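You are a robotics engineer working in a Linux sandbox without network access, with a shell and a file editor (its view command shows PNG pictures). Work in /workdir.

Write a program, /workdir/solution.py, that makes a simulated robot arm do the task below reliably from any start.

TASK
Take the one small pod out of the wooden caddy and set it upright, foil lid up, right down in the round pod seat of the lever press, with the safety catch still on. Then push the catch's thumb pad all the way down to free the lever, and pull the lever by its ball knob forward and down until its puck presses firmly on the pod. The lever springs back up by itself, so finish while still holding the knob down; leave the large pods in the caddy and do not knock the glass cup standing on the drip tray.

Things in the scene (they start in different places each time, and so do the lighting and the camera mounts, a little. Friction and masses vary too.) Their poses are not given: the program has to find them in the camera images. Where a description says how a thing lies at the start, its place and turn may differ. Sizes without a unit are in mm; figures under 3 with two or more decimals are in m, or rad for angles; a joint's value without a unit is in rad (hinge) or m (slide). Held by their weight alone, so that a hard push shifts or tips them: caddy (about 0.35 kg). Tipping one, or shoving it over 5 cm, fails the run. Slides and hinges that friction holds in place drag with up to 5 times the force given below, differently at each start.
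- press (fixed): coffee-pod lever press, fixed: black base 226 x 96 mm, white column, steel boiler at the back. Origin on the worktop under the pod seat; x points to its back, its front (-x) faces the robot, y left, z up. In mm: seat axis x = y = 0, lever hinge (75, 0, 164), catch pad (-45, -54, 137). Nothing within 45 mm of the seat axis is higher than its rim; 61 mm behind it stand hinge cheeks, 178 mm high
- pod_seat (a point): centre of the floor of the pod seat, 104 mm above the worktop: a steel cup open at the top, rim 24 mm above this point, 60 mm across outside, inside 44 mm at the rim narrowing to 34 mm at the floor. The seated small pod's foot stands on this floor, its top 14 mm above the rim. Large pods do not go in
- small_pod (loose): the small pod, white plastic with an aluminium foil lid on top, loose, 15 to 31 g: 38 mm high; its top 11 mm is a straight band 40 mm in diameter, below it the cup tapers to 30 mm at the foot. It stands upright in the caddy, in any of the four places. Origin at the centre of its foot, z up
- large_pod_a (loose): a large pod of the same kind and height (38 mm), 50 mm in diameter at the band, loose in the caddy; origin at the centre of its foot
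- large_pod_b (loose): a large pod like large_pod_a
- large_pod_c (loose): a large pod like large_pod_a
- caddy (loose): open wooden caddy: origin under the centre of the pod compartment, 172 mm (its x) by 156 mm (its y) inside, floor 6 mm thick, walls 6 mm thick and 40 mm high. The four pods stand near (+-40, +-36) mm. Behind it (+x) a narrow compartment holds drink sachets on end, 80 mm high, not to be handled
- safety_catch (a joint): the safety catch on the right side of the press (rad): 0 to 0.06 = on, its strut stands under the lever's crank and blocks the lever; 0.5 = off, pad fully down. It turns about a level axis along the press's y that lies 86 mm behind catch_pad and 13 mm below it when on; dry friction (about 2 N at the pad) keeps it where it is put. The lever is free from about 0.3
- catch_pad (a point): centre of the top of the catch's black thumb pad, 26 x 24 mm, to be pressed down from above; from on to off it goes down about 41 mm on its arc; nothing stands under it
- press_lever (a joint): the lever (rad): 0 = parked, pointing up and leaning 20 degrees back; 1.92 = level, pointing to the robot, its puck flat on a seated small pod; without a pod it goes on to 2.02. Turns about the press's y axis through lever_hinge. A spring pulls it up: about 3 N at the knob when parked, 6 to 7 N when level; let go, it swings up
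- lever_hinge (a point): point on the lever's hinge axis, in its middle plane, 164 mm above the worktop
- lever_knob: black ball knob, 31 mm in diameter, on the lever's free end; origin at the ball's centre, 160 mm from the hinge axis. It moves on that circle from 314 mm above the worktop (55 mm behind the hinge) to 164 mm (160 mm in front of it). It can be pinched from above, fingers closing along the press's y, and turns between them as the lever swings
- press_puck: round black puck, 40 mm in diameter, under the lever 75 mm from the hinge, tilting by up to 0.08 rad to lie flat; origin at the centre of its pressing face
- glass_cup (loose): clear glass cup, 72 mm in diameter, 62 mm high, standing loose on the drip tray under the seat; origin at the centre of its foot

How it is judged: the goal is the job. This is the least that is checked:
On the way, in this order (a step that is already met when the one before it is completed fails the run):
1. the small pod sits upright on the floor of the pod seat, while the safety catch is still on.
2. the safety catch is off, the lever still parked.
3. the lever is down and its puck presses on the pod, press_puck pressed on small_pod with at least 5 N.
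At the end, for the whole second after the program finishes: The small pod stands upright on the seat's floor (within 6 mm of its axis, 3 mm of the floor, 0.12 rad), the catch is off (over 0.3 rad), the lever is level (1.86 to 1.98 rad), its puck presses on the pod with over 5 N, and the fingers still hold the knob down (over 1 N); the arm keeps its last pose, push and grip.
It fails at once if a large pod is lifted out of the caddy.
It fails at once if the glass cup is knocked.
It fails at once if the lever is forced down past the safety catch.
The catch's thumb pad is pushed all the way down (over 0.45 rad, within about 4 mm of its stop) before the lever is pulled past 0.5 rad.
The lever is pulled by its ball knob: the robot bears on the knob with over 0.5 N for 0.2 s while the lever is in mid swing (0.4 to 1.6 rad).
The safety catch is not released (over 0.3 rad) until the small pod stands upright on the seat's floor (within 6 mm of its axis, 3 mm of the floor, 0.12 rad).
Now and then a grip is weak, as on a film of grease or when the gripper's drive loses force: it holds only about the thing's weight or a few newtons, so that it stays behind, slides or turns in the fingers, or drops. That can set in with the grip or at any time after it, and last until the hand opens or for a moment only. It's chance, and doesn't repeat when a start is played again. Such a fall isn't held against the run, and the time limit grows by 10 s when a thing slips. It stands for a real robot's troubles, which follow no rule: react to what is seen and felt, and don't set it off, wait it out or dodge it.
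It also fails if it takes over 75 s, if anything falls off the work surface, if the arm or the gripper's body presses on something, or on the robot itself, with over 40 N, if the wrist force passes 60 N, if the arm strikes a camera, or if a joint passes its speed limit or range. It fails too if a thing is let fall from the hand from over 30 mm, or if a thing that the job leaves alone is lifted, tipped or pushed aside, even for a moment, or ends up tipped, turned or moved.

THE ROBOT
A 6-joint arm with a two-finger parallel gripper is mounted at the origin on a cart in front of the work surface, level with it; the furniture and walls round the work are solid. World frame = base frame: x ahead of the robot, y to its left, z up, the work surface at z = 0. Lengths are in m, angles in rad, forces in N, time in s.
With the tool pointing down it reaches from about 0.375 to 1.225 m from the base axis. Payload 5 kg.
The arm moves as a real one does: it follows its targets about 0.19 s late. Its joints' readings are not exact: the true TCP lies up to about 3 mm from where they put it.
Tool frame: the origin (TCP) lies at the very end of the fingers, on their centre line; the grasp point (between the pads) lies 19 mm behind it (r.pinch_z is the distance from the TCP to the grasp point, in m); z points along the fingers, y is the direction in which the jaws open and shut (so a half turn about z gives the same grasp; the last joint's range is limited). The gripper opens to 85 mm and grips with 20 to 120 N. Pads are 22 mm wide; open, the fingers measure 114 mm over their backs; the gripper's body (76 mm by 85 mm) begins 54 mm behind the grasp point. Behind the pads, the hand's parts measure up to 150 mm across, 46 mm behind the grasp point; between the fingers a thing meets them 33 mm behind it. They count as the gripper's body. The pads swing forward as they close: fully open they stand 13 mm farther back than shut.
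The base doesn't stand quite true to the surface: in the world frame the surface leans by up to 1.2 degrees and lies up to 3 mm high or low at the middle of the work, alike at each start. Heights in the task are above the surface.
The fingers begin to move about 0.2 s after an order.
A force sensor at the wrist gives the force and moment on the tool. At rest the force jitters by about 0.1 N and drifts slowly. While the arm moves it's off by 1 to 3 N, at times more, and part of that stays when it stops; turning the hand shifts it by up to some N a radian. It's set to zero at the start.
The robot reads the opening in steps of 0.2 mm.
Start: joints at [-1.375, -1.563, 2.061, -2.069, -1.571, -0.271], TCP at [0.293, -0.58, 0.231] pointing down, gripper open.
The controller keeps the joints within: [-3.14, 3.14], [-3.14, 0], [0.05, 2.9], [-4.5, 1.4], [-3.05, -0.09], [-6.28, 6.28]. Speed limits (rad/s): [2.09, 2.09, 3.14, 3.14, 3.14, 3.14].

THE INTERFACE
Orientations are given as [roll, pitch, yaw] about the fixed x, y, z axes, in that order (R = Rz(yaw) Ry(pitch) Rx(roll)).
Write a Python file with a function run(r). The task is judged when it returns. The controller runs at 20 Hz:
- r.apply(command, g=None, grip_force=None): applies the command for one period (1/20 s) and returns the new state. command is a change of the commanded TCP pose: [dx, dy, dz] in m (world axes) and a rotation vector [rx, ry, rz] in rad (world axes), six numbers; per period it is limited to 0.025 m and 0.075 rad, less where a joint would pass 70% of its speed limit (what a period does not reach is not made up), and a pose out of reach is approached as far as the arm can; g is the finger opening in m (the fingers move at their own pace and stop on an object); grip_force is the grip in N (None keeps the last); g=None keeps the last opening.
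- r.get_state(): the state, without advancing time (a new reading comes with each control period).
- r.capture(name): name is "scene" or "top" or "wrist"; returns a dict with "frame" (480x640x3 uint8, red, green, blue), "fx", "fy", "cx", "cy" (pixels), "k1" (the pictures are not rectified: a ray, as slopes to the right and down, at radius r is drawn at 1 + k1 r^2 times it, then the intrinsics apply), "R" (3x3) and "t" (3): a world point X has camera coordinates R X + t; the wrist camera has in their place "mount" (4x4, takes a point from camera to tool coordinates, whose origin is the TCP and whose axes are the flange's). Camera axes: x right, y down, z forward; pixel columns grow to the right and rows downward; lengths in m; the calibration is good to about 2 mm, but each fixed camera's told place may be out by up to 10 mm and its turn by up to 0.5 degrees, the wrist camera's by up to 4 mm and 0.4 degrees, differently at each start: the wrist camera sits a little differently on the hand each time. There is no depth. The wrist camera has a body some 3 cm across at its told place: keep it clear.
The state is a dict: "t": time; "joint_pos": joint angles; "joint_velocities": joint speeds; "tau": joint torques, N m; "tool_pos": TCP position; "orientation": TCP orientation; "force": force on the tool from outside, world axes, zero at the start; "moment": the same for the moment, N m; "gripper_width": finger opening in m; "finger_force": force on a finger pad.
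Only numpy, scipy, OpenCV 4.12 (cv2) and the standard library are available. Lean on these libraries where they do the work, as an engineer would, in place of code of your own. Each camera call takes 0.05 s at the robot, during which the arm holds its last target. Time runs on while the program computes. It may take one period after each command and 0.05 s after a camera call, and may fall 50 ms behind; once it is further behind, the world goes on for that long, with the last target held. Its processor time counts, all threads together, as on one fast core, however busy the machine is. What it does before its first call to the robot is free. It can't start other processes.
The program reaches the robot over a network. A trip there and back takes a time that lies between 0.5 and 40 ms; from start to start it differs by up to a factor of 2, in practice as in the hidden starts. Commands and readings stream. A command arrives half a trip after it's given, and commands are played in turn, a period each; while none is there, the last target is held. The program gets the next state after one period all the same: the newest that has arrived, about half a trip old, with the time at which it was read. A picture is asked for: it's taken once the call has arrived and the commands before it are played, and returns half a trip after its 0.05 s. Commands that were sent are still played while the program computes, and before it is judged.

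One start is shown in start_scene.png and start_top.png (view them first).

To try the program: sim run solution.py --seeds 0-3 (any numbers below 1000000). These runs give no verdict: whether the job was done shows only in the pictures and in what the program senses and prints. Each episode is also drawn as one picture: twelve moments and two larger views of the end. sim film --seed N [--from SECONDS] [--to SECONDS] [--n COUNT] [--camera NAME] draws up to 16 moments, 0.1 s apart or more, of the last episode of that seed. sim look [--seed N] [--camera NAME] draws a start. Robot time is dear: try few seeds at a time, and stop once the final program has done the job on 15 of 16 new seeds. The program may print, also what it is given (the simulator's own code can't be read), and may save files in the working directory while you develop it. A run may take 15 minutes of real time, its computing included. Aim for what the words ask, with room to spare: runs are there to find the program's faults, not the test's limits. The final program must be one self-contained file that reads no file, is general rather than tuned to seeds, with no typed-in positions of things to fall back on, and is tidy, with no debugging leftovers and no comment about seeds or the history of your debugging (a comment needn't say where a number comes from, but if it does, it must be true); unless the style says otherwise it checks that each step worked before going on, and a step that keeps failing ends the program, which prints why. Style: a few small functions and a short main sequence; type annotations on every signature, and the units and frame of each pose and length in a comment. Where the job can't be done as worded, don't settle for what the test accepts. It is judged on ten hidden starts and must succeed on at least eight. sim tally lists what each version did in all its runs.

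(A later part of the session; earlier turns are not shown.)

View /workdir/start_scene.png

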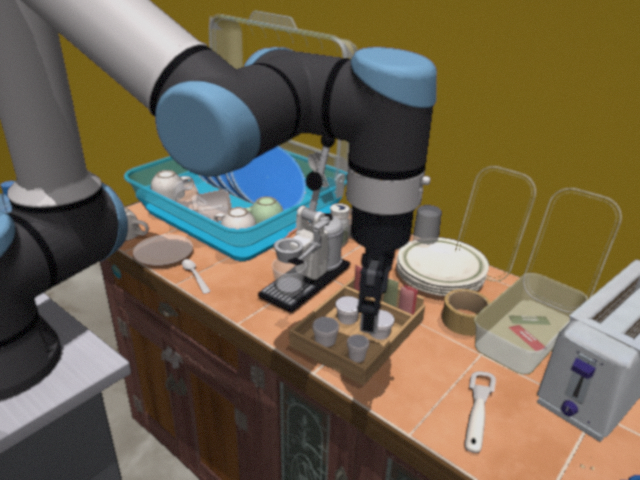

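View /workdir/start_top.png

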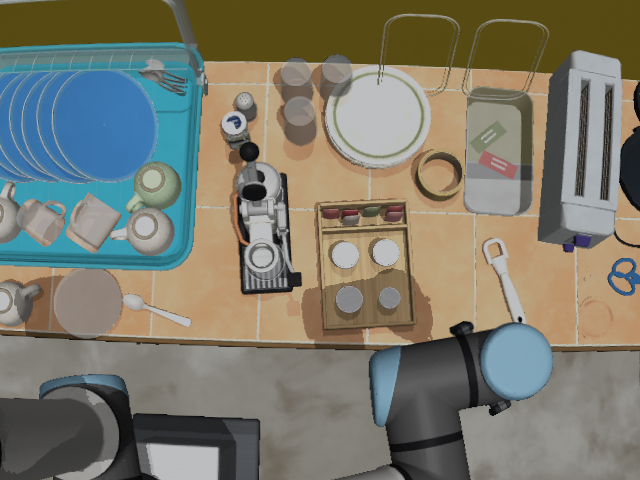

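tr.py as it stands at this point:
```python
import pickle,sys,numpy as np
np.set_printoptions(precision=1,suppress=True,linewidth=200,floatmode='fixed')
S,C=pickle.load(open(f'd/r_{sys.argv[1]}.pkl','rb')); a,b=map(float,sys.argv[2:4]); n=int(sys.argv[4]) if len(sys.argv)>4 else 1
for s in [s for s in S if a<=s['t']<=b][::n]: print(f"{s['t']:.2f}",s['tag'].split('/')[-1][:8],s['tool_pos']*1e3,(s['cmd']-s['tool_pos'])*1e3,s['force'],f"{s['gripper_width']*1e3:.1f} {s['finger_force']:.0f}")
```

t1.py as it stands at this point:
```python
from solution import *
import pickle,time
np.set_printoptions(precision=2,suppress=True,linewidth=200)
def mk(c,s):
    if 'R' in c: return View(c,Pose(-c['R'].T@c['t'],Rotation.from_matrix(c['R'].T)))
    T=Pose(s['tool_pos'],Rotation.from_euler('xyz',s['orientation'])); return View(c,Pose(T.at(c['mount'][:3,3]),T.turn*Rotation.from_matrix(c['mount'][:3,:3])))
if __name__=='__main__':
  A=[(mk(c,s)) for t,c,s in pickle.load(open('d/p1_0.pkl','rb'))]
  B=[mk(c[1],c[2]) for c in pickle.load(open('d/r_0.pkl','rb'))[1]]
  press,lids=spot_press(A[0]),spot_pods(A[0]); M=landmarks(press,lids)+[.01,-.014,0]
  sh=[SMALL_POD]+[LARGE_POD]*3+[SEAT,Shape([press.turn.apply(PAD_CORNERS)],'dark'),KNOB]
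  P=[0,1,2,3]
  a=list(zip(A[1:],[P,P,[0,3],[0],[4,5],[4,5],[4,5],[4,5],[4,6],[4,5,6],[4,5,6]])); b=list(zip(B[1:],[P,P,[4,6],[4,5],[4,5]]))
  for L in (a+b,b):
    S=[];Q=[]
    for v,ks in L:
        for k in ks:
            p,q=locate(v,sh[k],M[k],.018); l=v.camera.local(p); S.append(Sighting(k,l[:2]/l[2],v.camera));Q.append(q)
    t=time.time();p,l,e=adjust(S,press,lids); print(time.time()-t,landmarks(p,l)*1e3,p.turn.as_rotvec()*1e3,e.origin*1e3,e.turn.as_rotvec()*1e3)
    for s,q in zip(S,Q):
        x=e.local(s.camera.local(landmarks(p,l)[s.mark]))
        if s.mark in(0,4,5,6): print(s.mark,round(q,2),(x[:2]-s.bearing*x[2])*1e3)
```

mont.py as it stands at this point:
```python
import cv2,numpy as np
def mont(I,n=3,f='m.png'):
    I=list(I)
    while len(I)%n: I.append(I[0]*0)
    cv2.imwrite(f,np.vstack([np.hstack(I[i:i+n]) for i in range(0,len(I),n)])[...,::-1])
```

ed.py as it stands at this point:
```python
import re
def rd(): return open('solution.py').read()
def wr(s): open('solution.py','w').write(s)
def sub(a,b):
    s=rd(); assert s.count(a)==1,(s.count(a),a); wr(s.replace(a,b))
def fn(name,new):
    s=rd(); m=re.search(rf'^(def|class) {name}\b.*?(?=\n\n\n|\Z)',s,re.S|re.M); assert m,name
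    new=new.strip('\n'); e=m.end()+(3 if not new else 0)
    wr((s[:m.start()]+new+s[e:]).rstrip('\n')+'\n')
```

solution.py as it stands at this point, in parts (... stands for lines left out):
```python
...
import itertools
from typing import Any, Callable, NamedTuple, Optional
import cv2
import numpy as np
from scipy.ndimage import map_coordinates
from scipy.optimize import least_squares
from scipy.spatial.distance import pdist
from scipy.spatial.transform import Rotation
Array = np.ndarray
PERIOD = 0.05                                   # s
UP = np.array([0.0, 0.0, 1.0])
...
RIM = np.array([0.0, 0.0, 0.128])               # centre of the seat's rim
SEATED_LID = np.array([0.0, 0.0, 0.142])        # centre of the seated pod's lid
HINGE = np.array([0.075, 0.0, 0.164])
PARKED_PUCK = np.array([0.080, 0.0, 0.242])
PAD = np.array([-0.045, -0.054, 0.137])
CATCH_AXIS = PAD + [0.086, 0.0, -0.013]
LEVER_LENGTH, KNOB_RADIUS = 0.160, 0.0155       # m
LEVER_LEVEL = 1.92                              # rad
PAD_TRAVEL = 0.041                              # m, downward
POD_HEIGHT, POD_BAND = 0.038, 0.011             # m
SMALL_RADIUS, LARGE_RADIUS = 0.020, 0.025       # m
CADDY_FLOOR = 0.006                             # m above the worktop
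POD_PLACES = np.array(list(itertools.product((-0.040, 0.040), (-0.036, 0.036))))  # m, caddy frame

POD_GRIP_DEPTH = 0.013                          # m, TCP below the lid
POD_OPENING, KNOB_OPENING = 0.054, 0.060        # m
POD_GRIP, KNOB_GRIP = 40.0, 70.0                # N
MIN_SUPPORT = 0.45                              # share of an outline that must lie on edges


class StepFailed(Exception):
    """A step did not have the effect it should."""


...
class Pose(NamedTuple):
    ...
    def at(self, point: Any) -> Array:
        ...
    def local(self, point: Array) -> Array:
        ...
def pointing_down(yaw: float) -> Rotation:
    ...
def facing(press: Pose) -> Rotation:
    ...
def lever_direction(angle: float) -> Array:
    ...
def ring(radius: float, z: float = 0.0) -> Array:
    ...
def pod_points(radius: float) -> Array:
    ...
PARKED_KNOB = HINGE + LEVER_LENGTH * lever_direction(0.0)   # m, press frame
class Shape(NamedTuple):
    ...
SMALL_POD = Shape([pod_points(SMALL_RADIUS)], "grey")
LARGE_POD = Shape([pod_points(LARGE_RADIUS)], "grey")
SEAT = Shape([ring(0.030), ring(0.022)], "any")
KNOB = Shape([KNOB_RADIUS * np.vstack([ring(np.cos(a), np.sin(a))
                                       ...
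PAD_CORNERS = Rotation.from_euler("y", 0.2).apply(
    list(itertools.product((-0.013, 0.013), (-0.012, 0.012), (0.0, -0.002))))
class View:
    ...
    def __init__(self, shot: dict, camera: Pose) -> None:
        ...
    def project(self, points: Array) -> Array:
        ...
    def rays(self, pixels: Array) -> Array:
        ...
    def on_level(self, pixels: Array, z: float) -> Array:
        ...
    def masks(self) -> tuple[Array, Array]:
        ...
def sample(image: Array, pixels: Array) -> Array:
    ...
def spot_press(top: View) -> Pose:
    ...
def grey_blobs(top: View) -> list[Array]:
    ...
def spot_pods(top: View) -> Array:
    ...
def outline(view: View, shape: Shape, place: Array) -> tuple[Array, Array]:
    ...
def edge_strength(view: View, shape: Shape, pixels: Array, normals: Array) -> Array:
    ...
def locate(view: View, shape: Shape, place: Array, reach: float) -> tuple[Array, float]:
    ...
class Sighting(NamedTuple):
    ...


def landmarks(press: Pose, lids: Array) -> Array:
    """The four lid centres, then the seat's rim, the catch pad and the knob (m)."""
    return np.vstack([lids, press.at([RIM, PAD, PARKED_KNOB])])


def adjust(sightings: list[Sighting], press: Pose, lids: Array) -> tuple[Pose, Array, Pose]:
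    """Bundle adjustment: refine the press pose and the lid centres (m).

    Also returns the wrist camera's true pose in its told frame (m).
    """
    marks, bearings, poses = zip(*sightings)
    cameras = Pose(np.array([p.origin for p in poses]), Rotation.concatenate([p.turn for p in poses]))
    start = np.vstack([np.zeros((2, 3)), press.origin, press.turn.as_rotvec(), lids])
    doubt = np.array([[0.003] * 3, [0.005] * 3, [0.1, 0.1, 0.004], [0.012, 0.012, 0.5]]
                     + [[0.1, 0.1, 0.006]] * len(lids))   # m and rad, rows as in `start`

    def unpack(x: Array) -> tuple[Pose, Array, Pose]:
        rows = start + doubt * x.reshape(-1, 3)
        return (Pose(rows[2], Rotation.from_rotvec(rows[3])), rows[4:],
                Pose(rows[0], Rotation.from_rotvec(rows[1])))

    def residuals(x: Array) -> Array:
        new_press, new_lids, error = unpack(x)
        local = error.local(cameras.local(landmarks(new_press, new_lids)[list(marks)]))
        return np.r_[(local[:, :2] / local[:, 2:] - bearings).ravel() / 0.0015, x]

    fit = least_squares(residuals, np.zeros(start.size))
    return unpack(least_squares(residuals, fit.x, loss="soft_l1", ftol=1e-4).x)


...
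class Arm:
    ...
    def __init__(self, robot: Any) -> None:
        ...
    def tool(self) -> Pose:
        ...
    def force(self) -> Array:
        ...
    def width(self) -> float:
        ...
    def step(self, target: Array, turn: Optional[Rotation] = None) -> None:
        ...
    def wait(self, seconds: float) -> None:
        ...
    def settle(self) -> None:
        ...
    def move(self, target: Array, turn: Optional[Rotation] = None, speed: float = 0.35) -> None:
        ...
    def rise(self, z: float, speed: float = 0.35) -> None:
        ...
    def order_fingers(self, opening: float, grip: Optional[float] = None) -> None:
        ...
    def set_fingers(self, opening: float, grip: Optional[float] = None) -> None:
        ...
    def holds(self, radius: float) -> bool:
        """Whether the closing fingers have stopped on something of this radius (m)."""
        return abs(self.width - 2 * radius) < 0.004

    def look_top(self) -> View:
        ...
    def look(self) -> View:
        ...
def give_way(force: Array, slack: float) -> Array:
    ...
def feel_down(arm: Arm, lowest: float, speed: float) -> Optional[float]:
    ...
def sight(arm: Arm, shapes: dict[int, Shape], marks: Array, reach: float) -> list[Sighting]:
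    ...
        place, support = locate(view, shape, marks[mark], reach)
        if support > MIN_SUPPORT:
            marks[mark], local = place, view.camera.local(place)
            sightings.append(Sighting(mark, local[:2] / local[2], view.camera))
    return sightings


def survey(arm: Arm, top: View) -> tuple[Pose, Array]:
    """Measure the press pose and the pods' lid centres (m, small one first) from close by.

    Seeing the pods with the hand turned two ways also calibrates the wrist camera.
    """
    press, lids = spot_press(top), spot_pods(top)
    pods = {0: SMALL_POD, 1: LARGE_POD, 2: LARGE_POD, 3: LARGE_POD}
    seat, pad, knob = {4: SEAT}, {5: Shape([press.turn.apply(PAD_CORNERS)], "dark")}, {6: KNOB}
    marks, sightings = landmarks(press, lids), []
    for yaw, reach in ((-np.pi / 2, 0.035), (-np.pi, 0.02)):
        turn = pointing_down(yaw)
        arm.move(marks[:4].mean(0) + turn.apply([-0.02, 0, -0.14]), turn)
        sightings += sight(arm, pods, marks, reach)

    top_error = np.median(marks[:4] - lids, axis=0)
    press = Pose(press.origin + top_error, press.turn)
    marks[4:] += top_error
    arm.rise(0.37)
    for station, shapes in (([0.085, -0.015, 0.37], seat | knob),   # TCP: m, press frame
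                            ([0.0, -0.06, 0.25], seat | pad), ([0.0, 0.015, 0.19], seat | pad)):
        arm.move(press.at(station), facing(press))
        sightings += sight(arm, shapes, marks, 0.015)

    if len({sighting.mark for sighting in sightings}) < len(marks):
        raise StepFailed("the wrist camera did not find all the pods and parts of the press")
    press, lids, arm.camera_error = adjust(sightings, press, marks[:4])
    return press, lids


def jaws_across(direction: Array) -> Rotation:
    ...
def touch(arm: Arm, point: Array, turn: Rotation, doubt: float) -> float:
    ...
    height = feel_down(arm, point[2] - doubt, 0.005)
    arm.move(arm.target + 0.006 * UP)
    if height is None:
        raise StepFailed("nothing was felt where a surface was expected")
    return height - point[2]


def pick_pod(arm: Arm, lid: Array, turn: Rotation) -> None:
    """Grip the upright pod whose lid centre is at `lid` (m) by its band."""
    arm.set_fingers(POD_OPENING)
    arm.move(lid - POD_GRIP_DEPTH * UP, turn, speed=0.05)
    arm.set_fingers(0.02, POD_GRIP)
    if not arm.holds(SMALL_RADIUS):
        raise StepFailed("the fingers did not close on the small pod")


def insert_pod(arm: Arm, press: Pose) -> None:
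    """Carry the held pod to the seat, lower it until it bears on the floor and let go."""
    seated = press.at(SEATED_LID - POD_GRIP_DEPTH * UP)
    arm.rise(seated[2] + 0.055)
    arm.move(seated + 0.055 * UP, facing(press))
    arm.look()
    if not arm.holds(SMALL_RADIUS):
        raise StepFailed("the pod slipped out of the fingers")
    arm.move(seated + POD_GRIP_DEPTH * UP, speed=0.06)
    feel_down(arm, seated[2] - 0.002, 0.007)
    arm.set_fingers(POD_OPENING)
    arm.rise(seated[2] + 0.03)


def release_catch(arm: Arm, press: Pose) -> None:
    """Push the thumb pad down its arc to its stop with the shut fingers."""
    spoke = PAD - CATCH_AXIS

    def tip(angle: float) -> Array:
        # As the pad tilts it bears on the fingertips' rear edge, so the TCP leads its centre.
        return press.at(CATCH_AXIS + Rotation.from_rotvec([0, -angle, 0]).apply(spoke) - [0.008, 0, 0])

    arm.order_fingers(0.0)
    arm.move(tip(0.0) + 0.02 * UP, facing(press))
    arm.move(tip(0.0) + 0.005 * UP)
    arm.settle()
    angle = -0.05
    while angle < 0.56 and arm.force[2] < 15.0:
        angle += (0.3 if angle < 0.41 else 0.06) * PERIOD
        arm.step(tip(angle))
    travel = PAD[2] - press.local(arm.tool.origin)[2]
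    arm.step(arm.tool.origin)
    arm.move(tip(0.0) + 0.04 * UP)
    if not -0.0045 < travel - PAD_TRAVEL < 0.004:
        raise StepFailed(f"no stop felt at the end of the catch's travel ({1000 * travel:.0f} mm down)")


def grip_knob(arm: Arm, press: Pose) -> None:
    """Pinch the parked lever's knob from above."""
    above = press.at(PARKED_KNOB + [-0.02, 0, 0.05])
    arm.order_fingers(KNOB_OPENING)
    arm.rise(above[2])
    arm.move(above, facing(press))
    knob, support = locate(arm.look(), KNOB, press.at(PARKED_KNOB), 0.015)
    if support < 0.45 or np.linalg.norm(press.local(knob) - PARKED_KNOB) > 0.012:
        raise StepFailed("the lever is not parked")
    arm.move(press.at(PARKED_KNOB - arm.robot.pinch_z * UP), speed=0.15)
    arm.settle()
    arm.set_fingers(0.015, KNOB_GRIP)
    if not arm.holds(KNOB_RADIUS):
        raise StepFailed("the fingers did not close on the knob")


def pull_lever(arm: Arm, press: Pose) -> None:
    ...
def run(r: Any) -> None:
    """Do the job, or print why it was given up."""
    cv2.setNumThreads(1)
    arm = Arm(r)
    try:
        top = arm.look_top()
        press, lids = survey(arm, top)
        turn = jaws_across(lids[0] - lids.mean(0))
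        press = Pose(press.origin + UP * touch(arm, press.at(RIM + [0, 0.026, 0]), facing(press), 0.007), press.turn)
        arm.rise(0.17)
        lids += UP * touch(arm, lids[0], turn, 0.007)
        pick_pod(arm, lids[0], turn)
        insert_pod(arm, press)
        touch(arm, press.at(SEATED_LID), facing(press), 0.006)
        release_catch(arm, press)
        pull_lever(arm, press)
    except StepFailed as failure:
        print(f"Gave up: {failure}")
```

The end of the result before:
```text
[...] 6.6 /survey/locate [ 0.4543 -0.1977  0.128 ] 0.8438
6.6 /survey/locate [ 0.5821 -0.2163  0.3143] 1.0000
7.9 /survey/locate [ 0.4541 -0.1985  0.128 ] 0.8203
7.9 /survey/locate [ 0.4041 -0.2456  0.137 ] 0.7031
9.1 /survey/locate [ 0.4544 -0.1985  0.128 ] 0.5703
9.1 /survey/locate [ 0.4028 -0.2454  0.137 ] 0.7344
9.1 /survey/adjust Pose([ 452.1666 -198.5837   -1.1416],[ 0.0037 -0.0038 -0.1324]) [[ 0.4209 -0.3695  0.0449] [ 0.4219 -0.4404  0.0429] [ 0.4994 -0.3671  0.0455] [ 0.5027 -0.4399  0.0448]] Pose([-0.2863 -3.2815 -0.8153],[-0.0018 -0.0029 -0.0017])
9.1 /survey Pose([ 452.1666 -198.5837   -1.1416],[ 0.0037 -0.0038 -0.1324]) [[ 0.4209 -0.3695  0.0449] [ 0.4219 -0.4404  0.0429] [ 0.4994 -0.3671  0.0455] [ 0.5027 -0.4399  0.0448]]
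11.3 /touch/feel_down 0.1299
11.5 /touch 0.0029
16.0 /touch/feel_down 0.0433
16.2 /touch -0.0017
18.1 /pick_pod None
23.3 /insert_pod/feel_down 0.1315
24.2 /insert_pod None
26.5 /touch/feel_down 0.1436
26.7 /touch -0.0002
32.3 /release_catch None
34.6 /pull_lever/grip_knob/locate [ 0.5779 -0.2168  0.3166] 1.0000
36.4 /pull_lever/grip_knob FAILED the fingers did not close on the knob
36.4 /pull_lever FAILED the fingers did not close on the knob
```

```bash
cd /workdir; python3 tr.py 2 17.7 18.4 2; python3 tr.py 2 22.9 24.2 2;python3 tr.py 2 26.3 26.7; python3 tr.py 2 28 28.7 2;python3 tr.py 2 31.3 32; python3 tr.py 1 32.2 32.7; python3 tr.py 2 35.3 37 2
```

View /workdir/pics/film_10_2.png

```text
17.73 pick_pod [ 420.9 -369.5   31.9] [ 0.0 -0.0 -1.7] [-0.9 -0.2 -0.3] 54.0 0
17.83 pick_pod [ 420.9 -369.5   30.9] [ 0.0 -0.0 -0.6] [-0.6  0.4  0.0] 52.6 0
17.93 pick_pod [ 420.9 -369.5   30.5] [ 0.0  0.0 -0.2] [-3.8  4.7 25.2] 38.5 30
18.03 pick_pod [ 421.2 -369.9   30.8] [-0.2  0.4 -0.5] [-3.0  3.2 13.4] 38.0 39
18.13 insert_p [ 421.2 -369.9   30.8] [-0.3  0.4  1.2] [-3.1  3.7 14.1] 38.0 39
18.23 insert_p [ 421.1 -369.7   31.1] [-0.1  0.2 13.5] [-0.3 -0.0 -0.9] 37.8 40
18.33 insert_p [ 420.8 -369.3   35.4] [ 0.1 -0.2 30.9] [-0.1 -0.0 -1.8] 37.8 40
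22.92 feel_dow [ 451.3 -199.0  133.9] [ 0.0 -0.1 -1.4] [-4.1  0.1  1.4] 37.8 40
23.02 feel_dow [ 451.2 -198.9  133.2] [ 0.0 -0.1 -1.4] [-4.4  0.3  1.7] 37.8 40
23.12 feel_dow [ 451.1 -198.9  132.5] [ 0.0 -0.1 -1.4] [-4.5  0.1  1.5] 37.8 40
23.22 feel_dow [ 451.0 -198.9  131.8] [-0.0 -0.1 -1.4] [-4.0  0.3  1.5] 37.8 40
23.32 feel_dow [ 451.0 -199.0  131.3] [-0.0  0.0  0.5] [-9.7  4.3 14.9] 37.8 41
23.42 insert_p [ 451.0 -199.2  131.3] [-0.0  0.1  0.5] [-8.7  3.2 11.4] 37.8 41
23.52 insert_p [ 450.9 -199.1  131.5] [0.1 0.1 0.3] [-4.2 -0.6  2.2] 37.8 40
23.62 insert_p [ 450.9 -199.0  131.6] [ 0.0 -0.0  0.2] [-0.6 -0.2  0.6] 46.3 0
23.72 insert_p [ 450.9 -199.0  131.7] [-0.0  0.0  0.0] [-0.8 -0.1  0.4] 54.0 0
23.82 insert_p [ 450.9 -199.0  131.8] [ 0.0 -0.0  0.0] [-0.8 -0.2  0.4] 54.0 0
23.92 insert_p [ 450.9 -199.0  131.8] [ 0.0 -0.0  5.7] [-0.9 -0.4  0.2] 54.0 0
24.02 insert_p [ 450.8 -198.9  133.5] [ 0.1 -0.1 15.9] [-0.7 -0.8 -0.7] 54.0 0
24.12 insert_p [ 450.8 -198.9  139.6] [ 0.1 -0.1 19.6] [ 0.1  0.4 -0.6] 54.0 0
26.32 feel_dow [ 451.6 -199.1  144.1] [ 0.0 -0.0 -1.1] [-0.7 -0.3  0.1] 0.0 0
26.37 feel_dow [ 451.6 -199.1  143.9] [ 0.0 -0.0 -1.1] [-0.7 -0.2 -0.2] 0.0 0
26.42 feel_dow [ 451.6 -199.1  143.6] [-0.0  0.0 -1.1] [-1.1  0.8  4.4] 0.0 2
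26.47 feel_dow [ 451.8 -199.2  143.6] [-0.2  0.1  0.3] [-2.0  0.9  7.8] 0.0 4
26.52 touch [ 451.9 -199.3  143.6] [-0.3  0.3  1.3] [-2.3  1.2  9.3] 0.0 5
26.57 touch [ 451.9 -199.3  143.6] [-0.3  0.2  3.3] [-1.3 -0.1  3.6] 0.0 2
26.62 touch [ 451.7 -199.2  143.8] [-0.1  0.1  5.1] [-0.5 -0.3 -0.3] 0.0 0
26.67 touch [ 451.6 -199.0  144.5] [ 0.0 -0.0  5.4] [-0.3 -0.2  0.0] 0.0 0
28.02 release_ [ 392.0 -245.5  143.6] [ 0.5 -0.1 -2.2] [-0.7 -0.1  0.1] 0.0 0
28.12 release_ [ 392.1 -245.6  143.0] [-0.1 -0.0 -4.2] [-0.9 -0.2  0.6] 0.0 0
28.22 release_ [ 392.1 -245.6  141.3] [-0.5  0.1 -5.0] [-0.4 -0.7  0.5] 0.0 0
28.32 release_ [ 391.9 -245.6  139.0] [-0.6  0.1 -5.3] [-0.8 -0.5  1.0] 0.0 0
28.42 release_ [ 391.8 -245.8  136.8] [-0.6  0.3 -5.7] [-3.3  1.5  7.6] 0.0 4
28.52 release_ [ 391.5 -245.7  134.2] [-0.5  0.3 -5.8] [-3.0  1.9  7.1] 0.0 4
28.62 release_ [ 391.3 -245.7  131.6] [-0.3  0.2 -5.8] [-3.0  1.6  6.7] 0.0 3
31.32 release_ [ 396.6 -245.9   94.7] [ 0.5 -0.2 -1.0] [-4.7  3.4  6.8] 0.0 4
31.37 release_ [ 396.7 -245.9   94.5] [ 0.5 -0.2 -1.0] [-4.7  3.9  6.8] 0.0 4
31.42 release_ [ 396.8 -245.9   94.3] [ 0.5 -0.2 -1.0] [-5.7  3.9  8.2] 0.0 4
31.47 release_ [ 396.9 -246.0   94.0] [ 0.5 -0.1 -1.1] [-6.7  4.7 10.0] 0.0 6
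31.52 release_ [ 397.0 -246.0   93.8] [ 0.5 -0.1 -1.1] [-7.9  5.3 12.2] 0.0 7
31.57 release_ [ 397.0 -246.1   93.6] [ 0.5 -0.1 -1.1] [-9.5  5.7 14.2] 0.0 8
31.62 release_ [ 397.1 -246.1   93.4] [ 0.5 -0.0 -1.2] [-10.8   6.2  16.4] 0.0 9
31.67 release_ [ 397.2 -246.2   93.2] [-0.1  0.0  0.2] [-11.8   6.9  18.6] 0.0 10
31.72 release_ [ 397.3 -246.2   93.1] [-0.3  0.1  2.0] [-12.9   7.6  20.2] 0.0 11
31.77 release_ [ 397.2 -246.2   93.2] [-0.5  0.1  6.6] [-11.1   6.9  16.8] 0.0 10
31.82 release_ [ 397.1 -246.0   93.6] [-0.8  0.0 13.1] [-5.4  3.9  4.7] 0.0 3
31.87 release_ [ 396.9 -245.9   95.0] [-1.1 -0.1 20.5] [-0.5 -0.2 -1.3] 0.0 0
31.92 release_ [ 396.8 -245.9   98.0] [-1.6  0.0 27.4] [-0.5  0.0 -1.0] 0.0 0
31.97 release_ [ 396.5 -245.9  102.7] [-1.9  0.1 33.2] [-1.2  0.1 -2.2] 0.0 0
32.20 release_ [ 425.7 -255.9   94.3] [ 0.5 -0.1 -1.0] [-6.2  3.8  7.0] 0.0 4
32.25 release_ [ 425.8 -255.9   94.1] [ 0.5 -0.0 -1.0] [-7.7  4.1  9.0] 0.0 5
32.30 release_ [ 425.9 -255.9   93.9] [ 0.5  0.0 -1.1] [-8.6  4.6 11.0] 0.0 6
32.35 release_ [ 426.0 -256.0   93.8] [ 0.5  0.1 -1.1] [-9.9  5.0 13.1] 0.0 7
32.40 release_ [ 426.1 -256.0   93.6] [ 0.5  0.1 -1.2] [-11.0   5.3  14.6] 0.0 8
32.45 release_ [ 426.2 -256.0   93.4] [ 0.5  0.2 -1.2] [-12.4   5.9  16.9] 0.0 9
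32.50 release_ [ 426.3 -256.1   93.2] [-0.1  0.0  0.2] [-13.6   6.0  18.9] 0.0 10
32.55 release_ [ 426.3 -256.1   93.1] [-0.3  0.0  2.0] [-14.3   6.4  20.3] 0.0 11
32.60 release_ [ 426.3 -256.1   93.2] [-0.5  0.0  6.6] [-12.1   5.9  15.3] 0.0 9
32.65 release_ [ 426.1 -256.0   93.7] [-0.7 -0.2 13.0] [-10.2   3.8   7.8] 0.0 5
32.70 release_ [ 425.8 -255.8   95.4] [-1.1 -0.4 20.3] [-1.7  0.6 -0.8] 0.0 0
35.30 grip_kno [ 573.8 -216.1  317.9] [  5.5  -0.6 -19.2] [-1.0 -0.4 -0.4] 59.9 0
35.40 grip_kno [ 576.6 -216.4  308.1] [  3.0  -0.3 -10.2] [-1.5  1.6  0.6] 59.9 0
35.50 grip_kno [ 578.2 -216.5  302.0] [ 1.3 -0.2 -4.1] [-0.9  0.2 -0.5] 59.9 0
35.60 grip_kno [ 579.0 -216.6  299.4] [ 0.6 -0.1 -1.5] [-0.7 -0.2 -0.0] 59.9 0
35.70 grip_kno [ 579.4 -216.7  298.4] [ 0.2 -0.0 -0.5] [-0.8 -0.2 -0.1] 59.9 0
35.80 grip_kno [ 579.5 -216.7  298.1] [ 0.1 -0.0 -0.2] [-0.4 -0.0  0.1] 59.9 0
35.90 grip_kno [ 579.5 -216.7  298.0] [ 0.0 -0.0 -0.1] [-0.5  0.0  0.1] 59.9 0
36.00 grip_kno [ 579.6 -216.7  297.9] [ 0.0 -0.0 -0.0] [-0.4  0.0  0.1] 58.7 0
36.10 grip_kno [ 579.6 -216.7  297.9] [ 0.0 -0.0 -0.0] [-0.4  0.0  0.0] 44.3 0
36.20 grip_kno [ 579.6 -216.7  297.9] [ 0.0  0.0 -0.0] [-0.9 -5.0  1.6] 29.3 3
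36.30 grip_kno [ 579.7 -217.1  298.2] [-0.1  0.3 -0.3] [-2.1 -3.5  2.9] 26.5 71
```

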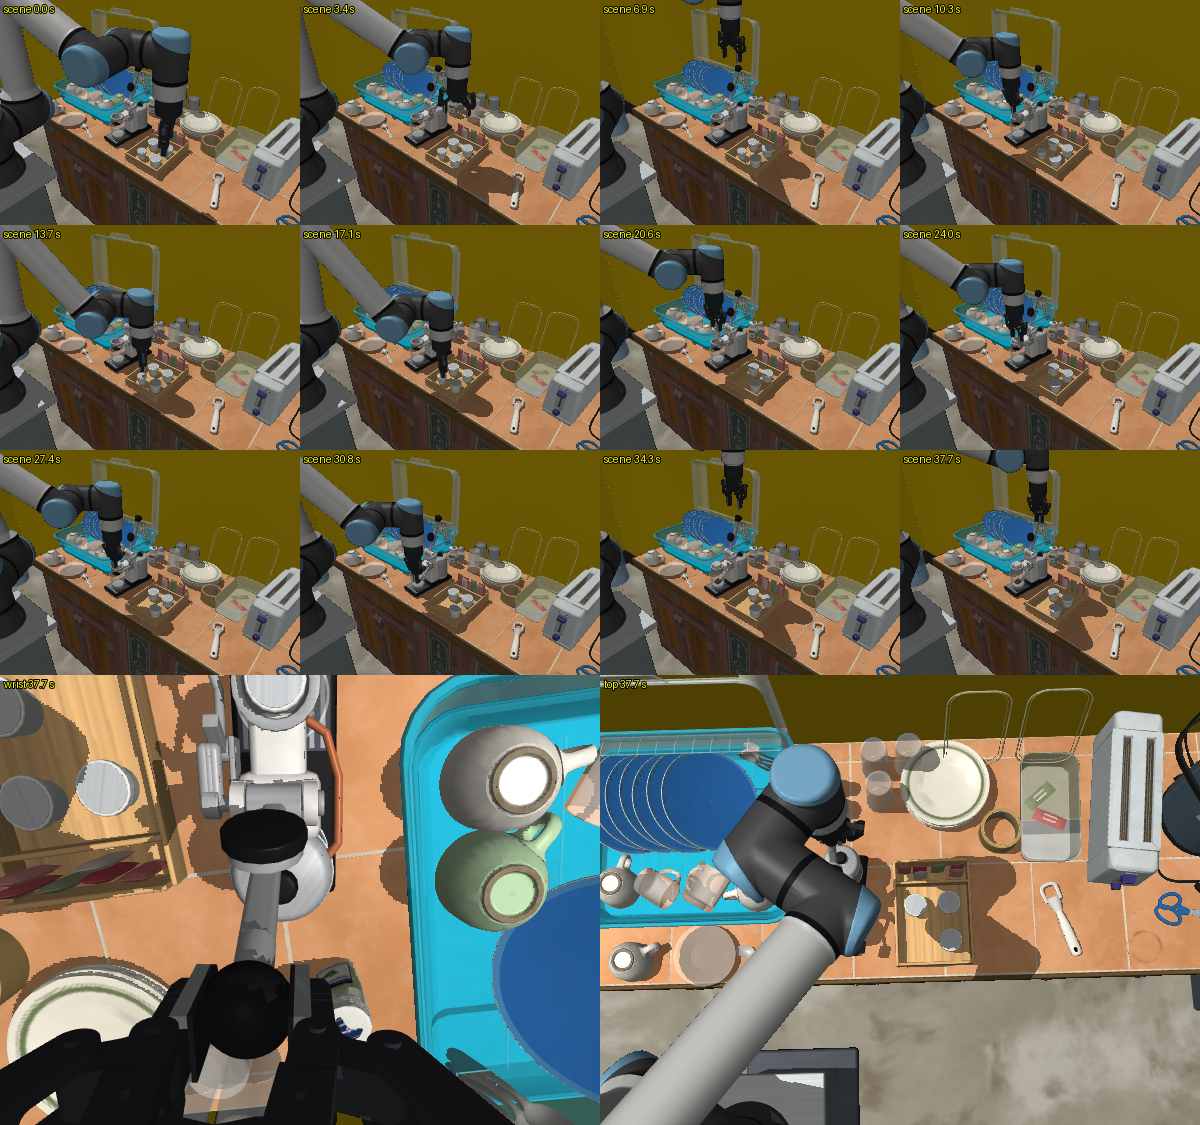

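```bash
cd /workdir; python3 tr.py 2 21.3 23 3; python3 tr.py 1 22.5 24.1 3; cat > t3.py <<'E'
from t1 import *
from mont import mont
I=[]
for k,e,pr in ((1,Pose(np.array([2.701,-2.3764,-.52])/1e3,Rotation.from_rotvec([-.0012,.0002,.0028])),Pose(np.array([.46337,-.19455,-.0007]),Rotation.from_rotvec([-.0037,-.0018,.1818]))),(2,Pose(np.array([-.2863,-3.2815,-.8153])/1e3,Rotation.from_rotvec([-.0018,-.0029,-.0017])),Pose(np.array([.45217,-.19858,-.0011]),Rotation.from_rotvec([.0037,-.0038,-.1324])))):
    C=pickle.load(open(f'd/r_{k}.pkl','rb'))[1]
    for j in (4,5,6):
        n,c,s,tag=C[j]; v=mk(c,s); v=View(c,Pose(v.camera.at(e.origin),v.camera.turn*e.turn)); im=cv2.resize(v.rgb,None,fx=2,fy=2,interpolation=cv2.INTER_CUBIC)
        P=[outline(v,SEAT,pr.at(RIM))[0]]
        if j==6: P+=[outline(v,Shape([ring(.02),pod_points(.02)],'any'),s['tool_pos']+.013*UP)[0]]
        for a in np.vstack(P): cv2.circle(im,tuple(np.round(a*2+.5).astype(int)),1,(255,0,0),-1)
        x=int(P[0][:,0].mean()*2); I.append(im[250:850,x-250:x+250])
mont(I)
E
python3 t3.py
```

View /workdir/m.png

```text
21.32 insert_p [ 451.6 -199.0  149.0] [ 0.0 -0.0 -5.2] [-1.0  0.8  0.1] 37.8 40
21.47 feel_dow [ 451.6 -199.0  145.1] [ 0.1 -0.1 -2.4] [-0.9 -0.3 -0.3] 37.8 40
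21.62 feel_dow [ 451.6 -199.0  143.4] [ 0.0 -0.0 -1.7] [-0.9  0.0 -0.3] 37.8 40
21.77 feel_dow [ 451.6 -199.0  142.1] [ 0.0 -0.0 -1.5] [-0.8 -0.4  0.2] 37.8 40
21.92 feel_dow [ 451.6 -199.0  141.1] [ 0.0 -0.0 -1.5] [-0.7 -0.4  0.3] 37.8 40
22.07 feel_dow [ 451.6 -199.0  140.0] [ 0.1 -0.0 -1.5] [-1.0 -0.5  0.5] 37.8 40
22.22 feel_dow [ 451.6 -199.0  138.9] [ 0.1 -0.0 -1.4] [-1.5 -0.0  0.5] 37.8 40
22.37 feel_dow [ 451.5 -199.0  137.9] [ 0.1 -0.0 -1.4] [-1.9 -0.2  0.6] 37.8 40
22.52 feel_dow [ 451.5 -199.0  136.8] [ 0.1 -0.1 -1.4] [-2.7 -0.0  0.7] 37.8 40
22.67 feel_dow [ 451.4 -199.0  135.7] [ 0.1 -0.1 -1.4] [-3.5  0.0  0.9] 37.8 40
22.82 feel_dow [ 451.4 -199.0  134.7] [ 0.1 -0.1 -1.4] [-3.7  0.1  1.5] 37.8 40
22.97 feel_dow [ 451.2 -199.0  133.6] [ 0.0 -0.1 -1.4] [-4.5  0.1  1.2] 37.8 40
22.50 feel_dow [ 463.1 -194.1  141.4] [ 0.0 -0.0 -1.4] [-1.7  0.4  0.2] 38.0 40
22.65 feel_dow [ 463.1 -194.1  140.3] [ 0.0 -0.0 -1.4] [-1.7  0.2  0.3] 38.0 40
22.80 feel_dow [ 463.1 -194.1  139.3] [ 0.0 -0.0 -1.4] [-1.6  0.7  0.2] 38.0 40
22.95 feel_dow [ 463.1 -194.1  138.2] [ 0.0 -0.0 -1.4] [-1.2  0.8  0.5] 38.0 40
23.10 feel_dow [ 463.1 -194.1  137.2] [ 0.0 -0.0 -1.4] [-1.8  0.9 -0.2] 38.0 40
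23.25 feel_dow [ 463.1 -194.1  136.1] [ 0.0 -0.0 -1.4] [-1.6  0.6  0.2] 38.0 40
23.40 feel_dow [ 463.1 -194.1  135.1] [ 0.0 -0.0 -1.4] [-1.7  0.4  0.2] 38.0 40
23.55 feel_dow [ 463.1 -194.1  134.0] [ 0.0 -0.0 -1.4] [-2.0  0.5  0.4] 38.0 40
23.70 feel_dow [ 463.0 -194.1  132.9] [ 0.0 -0.0 -1.4] [-2.6  0.5  0.3] 38.0 40
23.85 feel_dow [ 463.0 -194.1  131.9] [ 0.1 -0.0 -1.4] [-3.2 -0.0  0.8] 38.0 40
24.00 feel_dow [ 463.2 -194.4  131.3] [-0.2  0.3  0.4] [-10.1   2.8  17.9] 38.0 42
```

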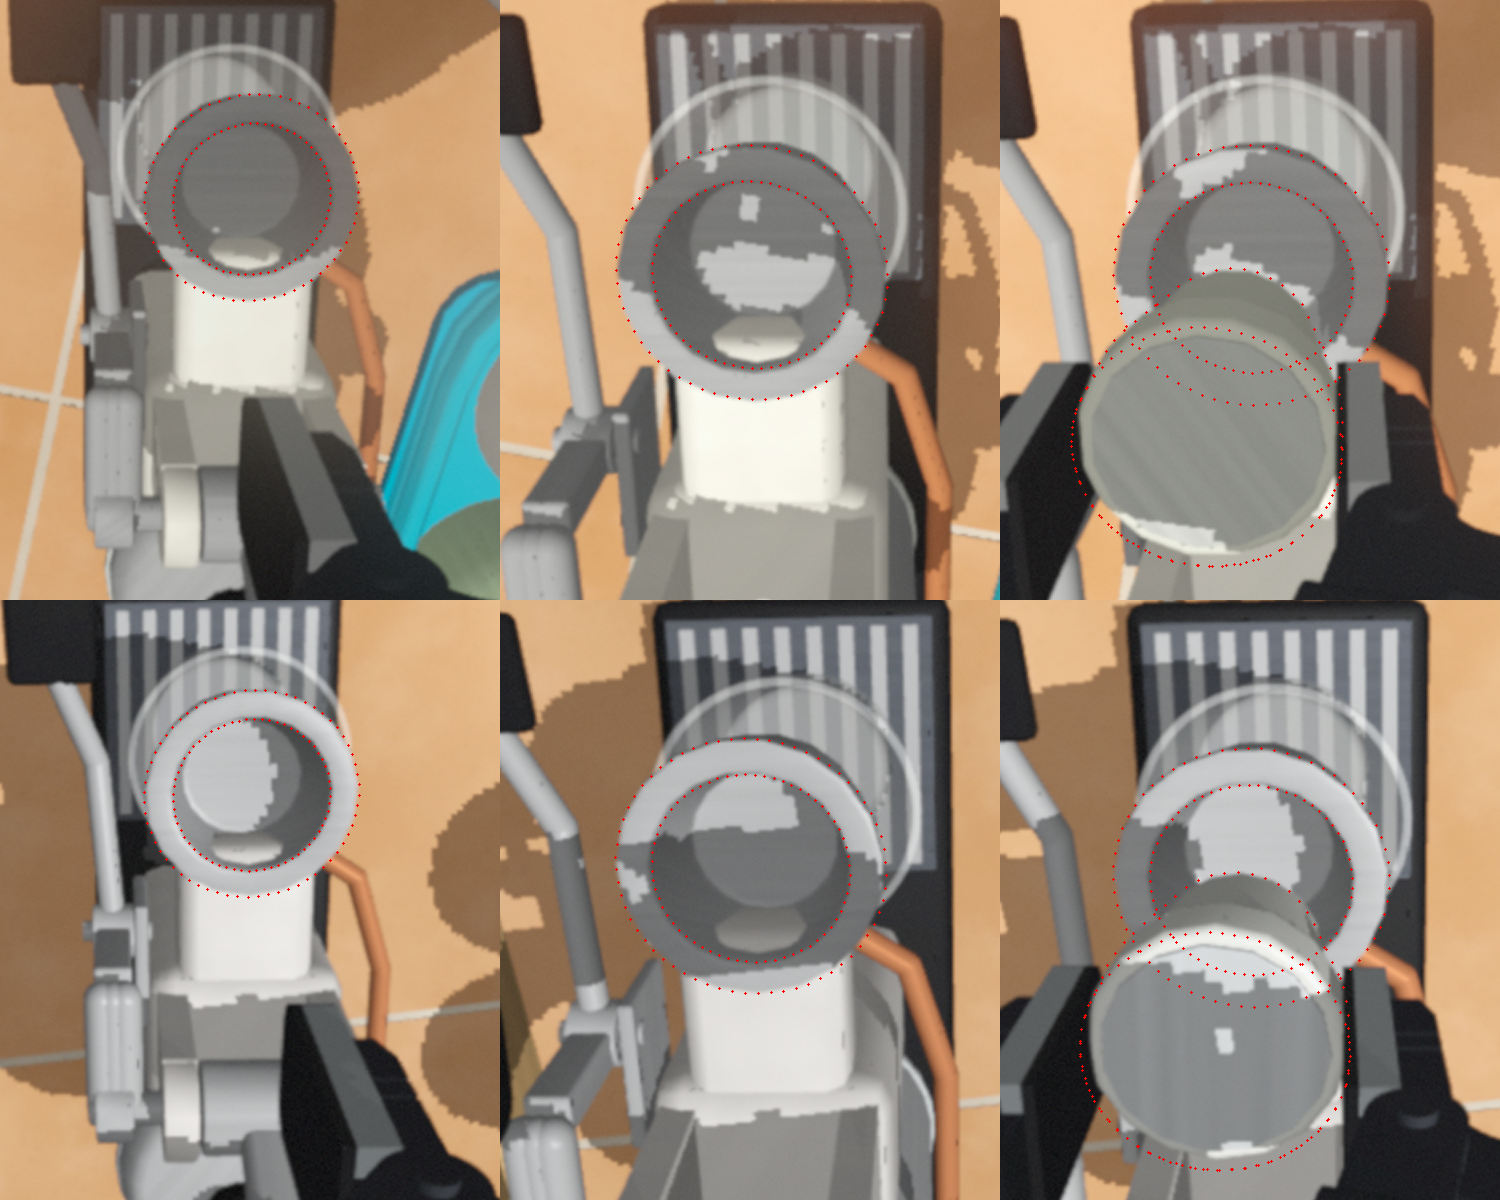

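```bash
cd /workdir; cat > e3.py <<'E'
from ed import *
sub('''        return abs(self.width - 2 * radius) < 0.004''','''        return abs(self.width + FINGER_FLEX * self.state["finger_force"] - 2 * radius) < 0.004''')
sub('''MIN_SUPPORT =''','''FINGER_FLEX = 6e-5                              # m/N by which a grip shrinks the opening's reading
MIN_SUPPORT =''')
sub('''def adjust(sightings: list[Sighting], press: Pose, lids: Array) -> tuple[Pose, Array, Pose]:
    """Bundle adjustment: refine the press pose and the lid centres (m).

    Also''','''def adjust(sightings: list[Sighting], press: Pose, lids: Array, z_doubt: float) -> tuple[Pose, Array, Pose]:
    """Bundle adjustment: refine the press pose and the lid centres (m).

    The heights of the press and the small pod are taken as good to `z_doubt` (m).
    Also''')
sub('''[0.1, 0.1, 0.004], [0.012, 0.012, 0.5]]
                     + [[0.1, 0.1, 0.006]] * len(lids))''','''[0.1, 0.1, z_doubt], [0.012, 0.012, 0.5],
                      [0.1, 0.1, z_doubt]] + [[0.1, 0.1, 0.005]] * 3)''')
sub('''def survey(arm: Arm, top: View) -> tuple[Pose, Array]:
    """Measure the press pose and the pods' lid centres (m, small one first) from close by.

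    Seeing the pods with the hand turned two ways also calibrates the wrist camera.
''','''def look_around(arm: Arm, top: View) -> tuple[list[Sighting], Pose, Array]:
    """Wrist sightings of all landmarks, with a rough press pose and rough lid centres (m).

    The pods are seen with the hand turned two ways, which reveals the camera's mounting error.
''')
sub('''    press, lids, arm.camera_error = adjust(sightings, press, marks[:4])
    return press, lids
''','''    return sightings, press, marks[:4]
''')
sub('''def pick_pod(''','''def survey(arm: Arm, top: View) -> tuple[Pose, Array]:
    """Measure the press pose and the lid centres (m, small pod first): by sight, heights by touch."""
    sightings, press, lids = look_around(arm, top)
    press, lids, _ = adjust(sightings, press, lids, 0.004)
    rise = touch(arm, press.at(RIM + [0, 0.026, 0]), facing(press), 0.008)
    press = Pose(press.origin + rise * UP, press.turn)
    arm.rise(press.at(PAD)[2] + 0.035)
    lids = lids + UP * touch(arm, lids[0], jaws_across(lids[0] - lids.mean(0)), 0.007)
    press, lids, arm.camera_error = adjust(sightings, press, lids, 0.0003)
    return press, lids


def pick_pod(''')
sub('''        press = Pose(press.origin + UP * touch(arm, press.at(RIM + [0, 0.026, 0]), facing(press), 0.007), press.turn)
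        arm.rise(0.17)
        lids += UP * touch(arm, lids[0], turn, 0.007)
''','')
sub('''    seated = press.at(SEATED_LID - POD_GRIP_DEPTH * UP)
    arm.rise(seated[2] + 0.055)
    arm.move(seated + 0.055 * UP, facing(press))''','''    seated = press.at(SEATED_LID - [0.0007, 0, POD_GRIP_DEPTH])   # a boss narrows the seat at the back
    arm.rise(seated[2] + 0.048)
    arm.move(seated + 0.048 * UP, facing(press))''')
s=rd(); a=s.index('    angle = -0.05\n'); b=s.index('\n\ndef grip_knob')
wr(s[:a]+'''    angle, limit = -0.05, 22.0   # rad, N
    while angle < 0.6 and arm.force[2] < limit:
        if 0.3 < angle < 0.35:
            limit = min(arm.force[2] + 7.0, 22.0)   # the stop is felt as a rise above the friction
        angle += (0.3 if angle < 0.45 else 0.06) * PERIOD
        arm.step(tip(angle))
    stopped, travel = arm.force[2] >= limit, PAD[2] - press.local(arm.tool.origin)[2]
    arm.step(arm.tool.origin)
    arm.move(tip(0.0) + 0.04 * UP)
    if not stopped or travel < PAD_TRAVEL - 0.001:
        raise StepFailed(f"the catch was not felt to reach its stop ({1000 * travel:.0f} mm down)")
'''+s[b:])
sub('press.at(PARKED_KNOB - arm.robot.pinch_z * UP), speed=0.15','press.at(PARKED_KNOB - arm.robot.pinch_z * UP), speed=0.2')
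E
python3 e3.py; cat solution.py hook.py > dev.py; sim run dev.py --seeds 3-4; grep -v locate d/r_[34].txt
```

```text
seed 3: ran (46.11 s, 0.06 s of it while the program computed)
  peaks (forces smoothed over 0.04 s; joint_speed as a share of its limit): {'wrist_N': 35.27, 'joint_speed': 0.4}
  printed:
    record 3
seed 4: ran (44.72 s, 0.05 s of it while the program computed)
  peaks (forces smoothed over 0.04 s; joint_speed as a share of its limit): {'wrist_N': 33.91, 'joint_speed': 0.4}
  printed:
    record 4
seed 3 drawn, picture: /workdir/pics/film_12_3.png
seed 4 drawn, picture: /workdir/pics/film_12_4.png
2 run
d/r_3.txt:0.1 /survey/spot_press Pose([ 407.2988 -218.7124    0.    ],[0.   0.   0.08])
d/r_3.txt:9.1 /survey/adjust Pose([ 408.2184 -209.4315   -0.2813],[ 0.0004 -0.0012  0.0499]) [[ 0.5279 -0.4032  0.0451] [ 0.4489 -0.3763  0.0448] [ 0.4286 -0.4468  0.0425] [ 0.5032 -0.4704  0.0436]] Pose([ 0.0452 -1.2359 -0.2478],[-0.003   0.0006  0.0018])
d/r_3.txt:11.9 /survey/touch/feel_down 0.1291
d/r_3.txt:12.1 /survey/touch 0.0014
d/r_3.txt:16.6 /survey/touch/feel_down 0.0446
d/r_3.txt:16.8 /survey/touch -0.0006
d/r_3.txt:16.8 /survey/adjust Pose([ 407.9055 -209.2636    1.0844],[ 0.0008 -0.002   0.0503]) [[ 0.5282 -0.403   0.0446] [ 0.4487 -0.376   0.0443] [ 0.4283 -0.447   0.0417] [ 0.5033 -0.4707  0.0429]] Pose([ 0.125  -1.2214 -1.4681],[-0.0028  0.0008  0.0019])
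d/r_3.txt:16.8 /survey Pose([ 407.9055 -209.2636    1.0844],[ 0.0008 -0.002   0.0503]) [[ 0.5282 -0.403   0.0446] [ 0.4487 -0.376   0.0443] [ 0.4283 -0.447   0.0417] [ 0.5033 -0.4707  0.0429]]
d/r_3.txt:18.7 /pick_pod None
d/r_3.txt:24.0 /insert_pod/feel_down 0.1307
d/r_3.txt:24.8 /insert_pod None
d/r_3.txt:27.2 /touch/feel_down 0.1428
d/r_3.txt:27.4 /touch -0.0003
d/r_3.txt:32.5 /release_catch None
d/r_3.txt:36.4 /pull_lever/grip_knob None
d/r_3.txt:44.8 /pull_lever None
d/r_4.txt:0.1 /survey/spot_press Pose([ 495.3111 -177.1024    0.    ],[-0.   -0.   -0.14])
d/r_4.txt:9.2 /survey/adjust Pose([ 505.8687 -178.5506   -2.1046],[-0.0022 -0.0015 -0.1426]) [[ 0.558  -0.3461  0.045 ] [ 0.4641 -0.3945  0.0419] [ 0.5426 -0.4143  0.044 ] [ 0.4833 -0.3251  0.0445]] Pose([-0.3001 -0.0463 -1.1359],[-0.0019  0.0011  0.0018])
d/r_4.txt:11.3 /survey/touch/feel_down 0.1310
d/r_4.txt:11.5 /survey/touch 0.0051
d/r_4.txt:15.5 /survey/touch/feel_down 0.0456
d/r_4.txt:15.7 /survey/touch 0.0007
d/r_4.txt:15.7 /survey/adjust Pose([ 505.3072 -178.1811    3.0152],[-0.0024 -0.0026 -0.1428]) [[ 0.5588 -0.3457  0.0456] [ 0.4634 -0.3948  0.0421] [ 0.5431 -0.4149  0.0446] [ 0.4829 -0.3244  0.0452]] Pose([-0.0612  0.6403 -6.0282],[-0.002   0.0014  0.0018])
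d/r_4.txt:15.7 /survey Pose([ 505.3072 -178.1811    3.0152],[-0.0024 -0.0026 -0.1428]) [[ 0.5588 -0.3457  0.0456] [ 0.4634 -0.3948  0.0421] [ 0.5431 -0.4149  0.0446] [ 0.4829 -0.3244  0.0452]]
d/r_4.txt:17.6 /pick_pod None
d/r_4.txt:22.7 /insert_pod/feel_down 0.1325
d/r_4.txt:23.6 /insert_pod None
d/r_4.txt:25.9 /touch/feel_down 0.1447
d/r_4.txt:26.1 /touch -0.0003
d/r_4.txt:31.2 /release_catch None
d/r_4.txt:35.1 /pull_lever/grip_knob None
d/r_4.txt:43.4 /pull_lever None
```

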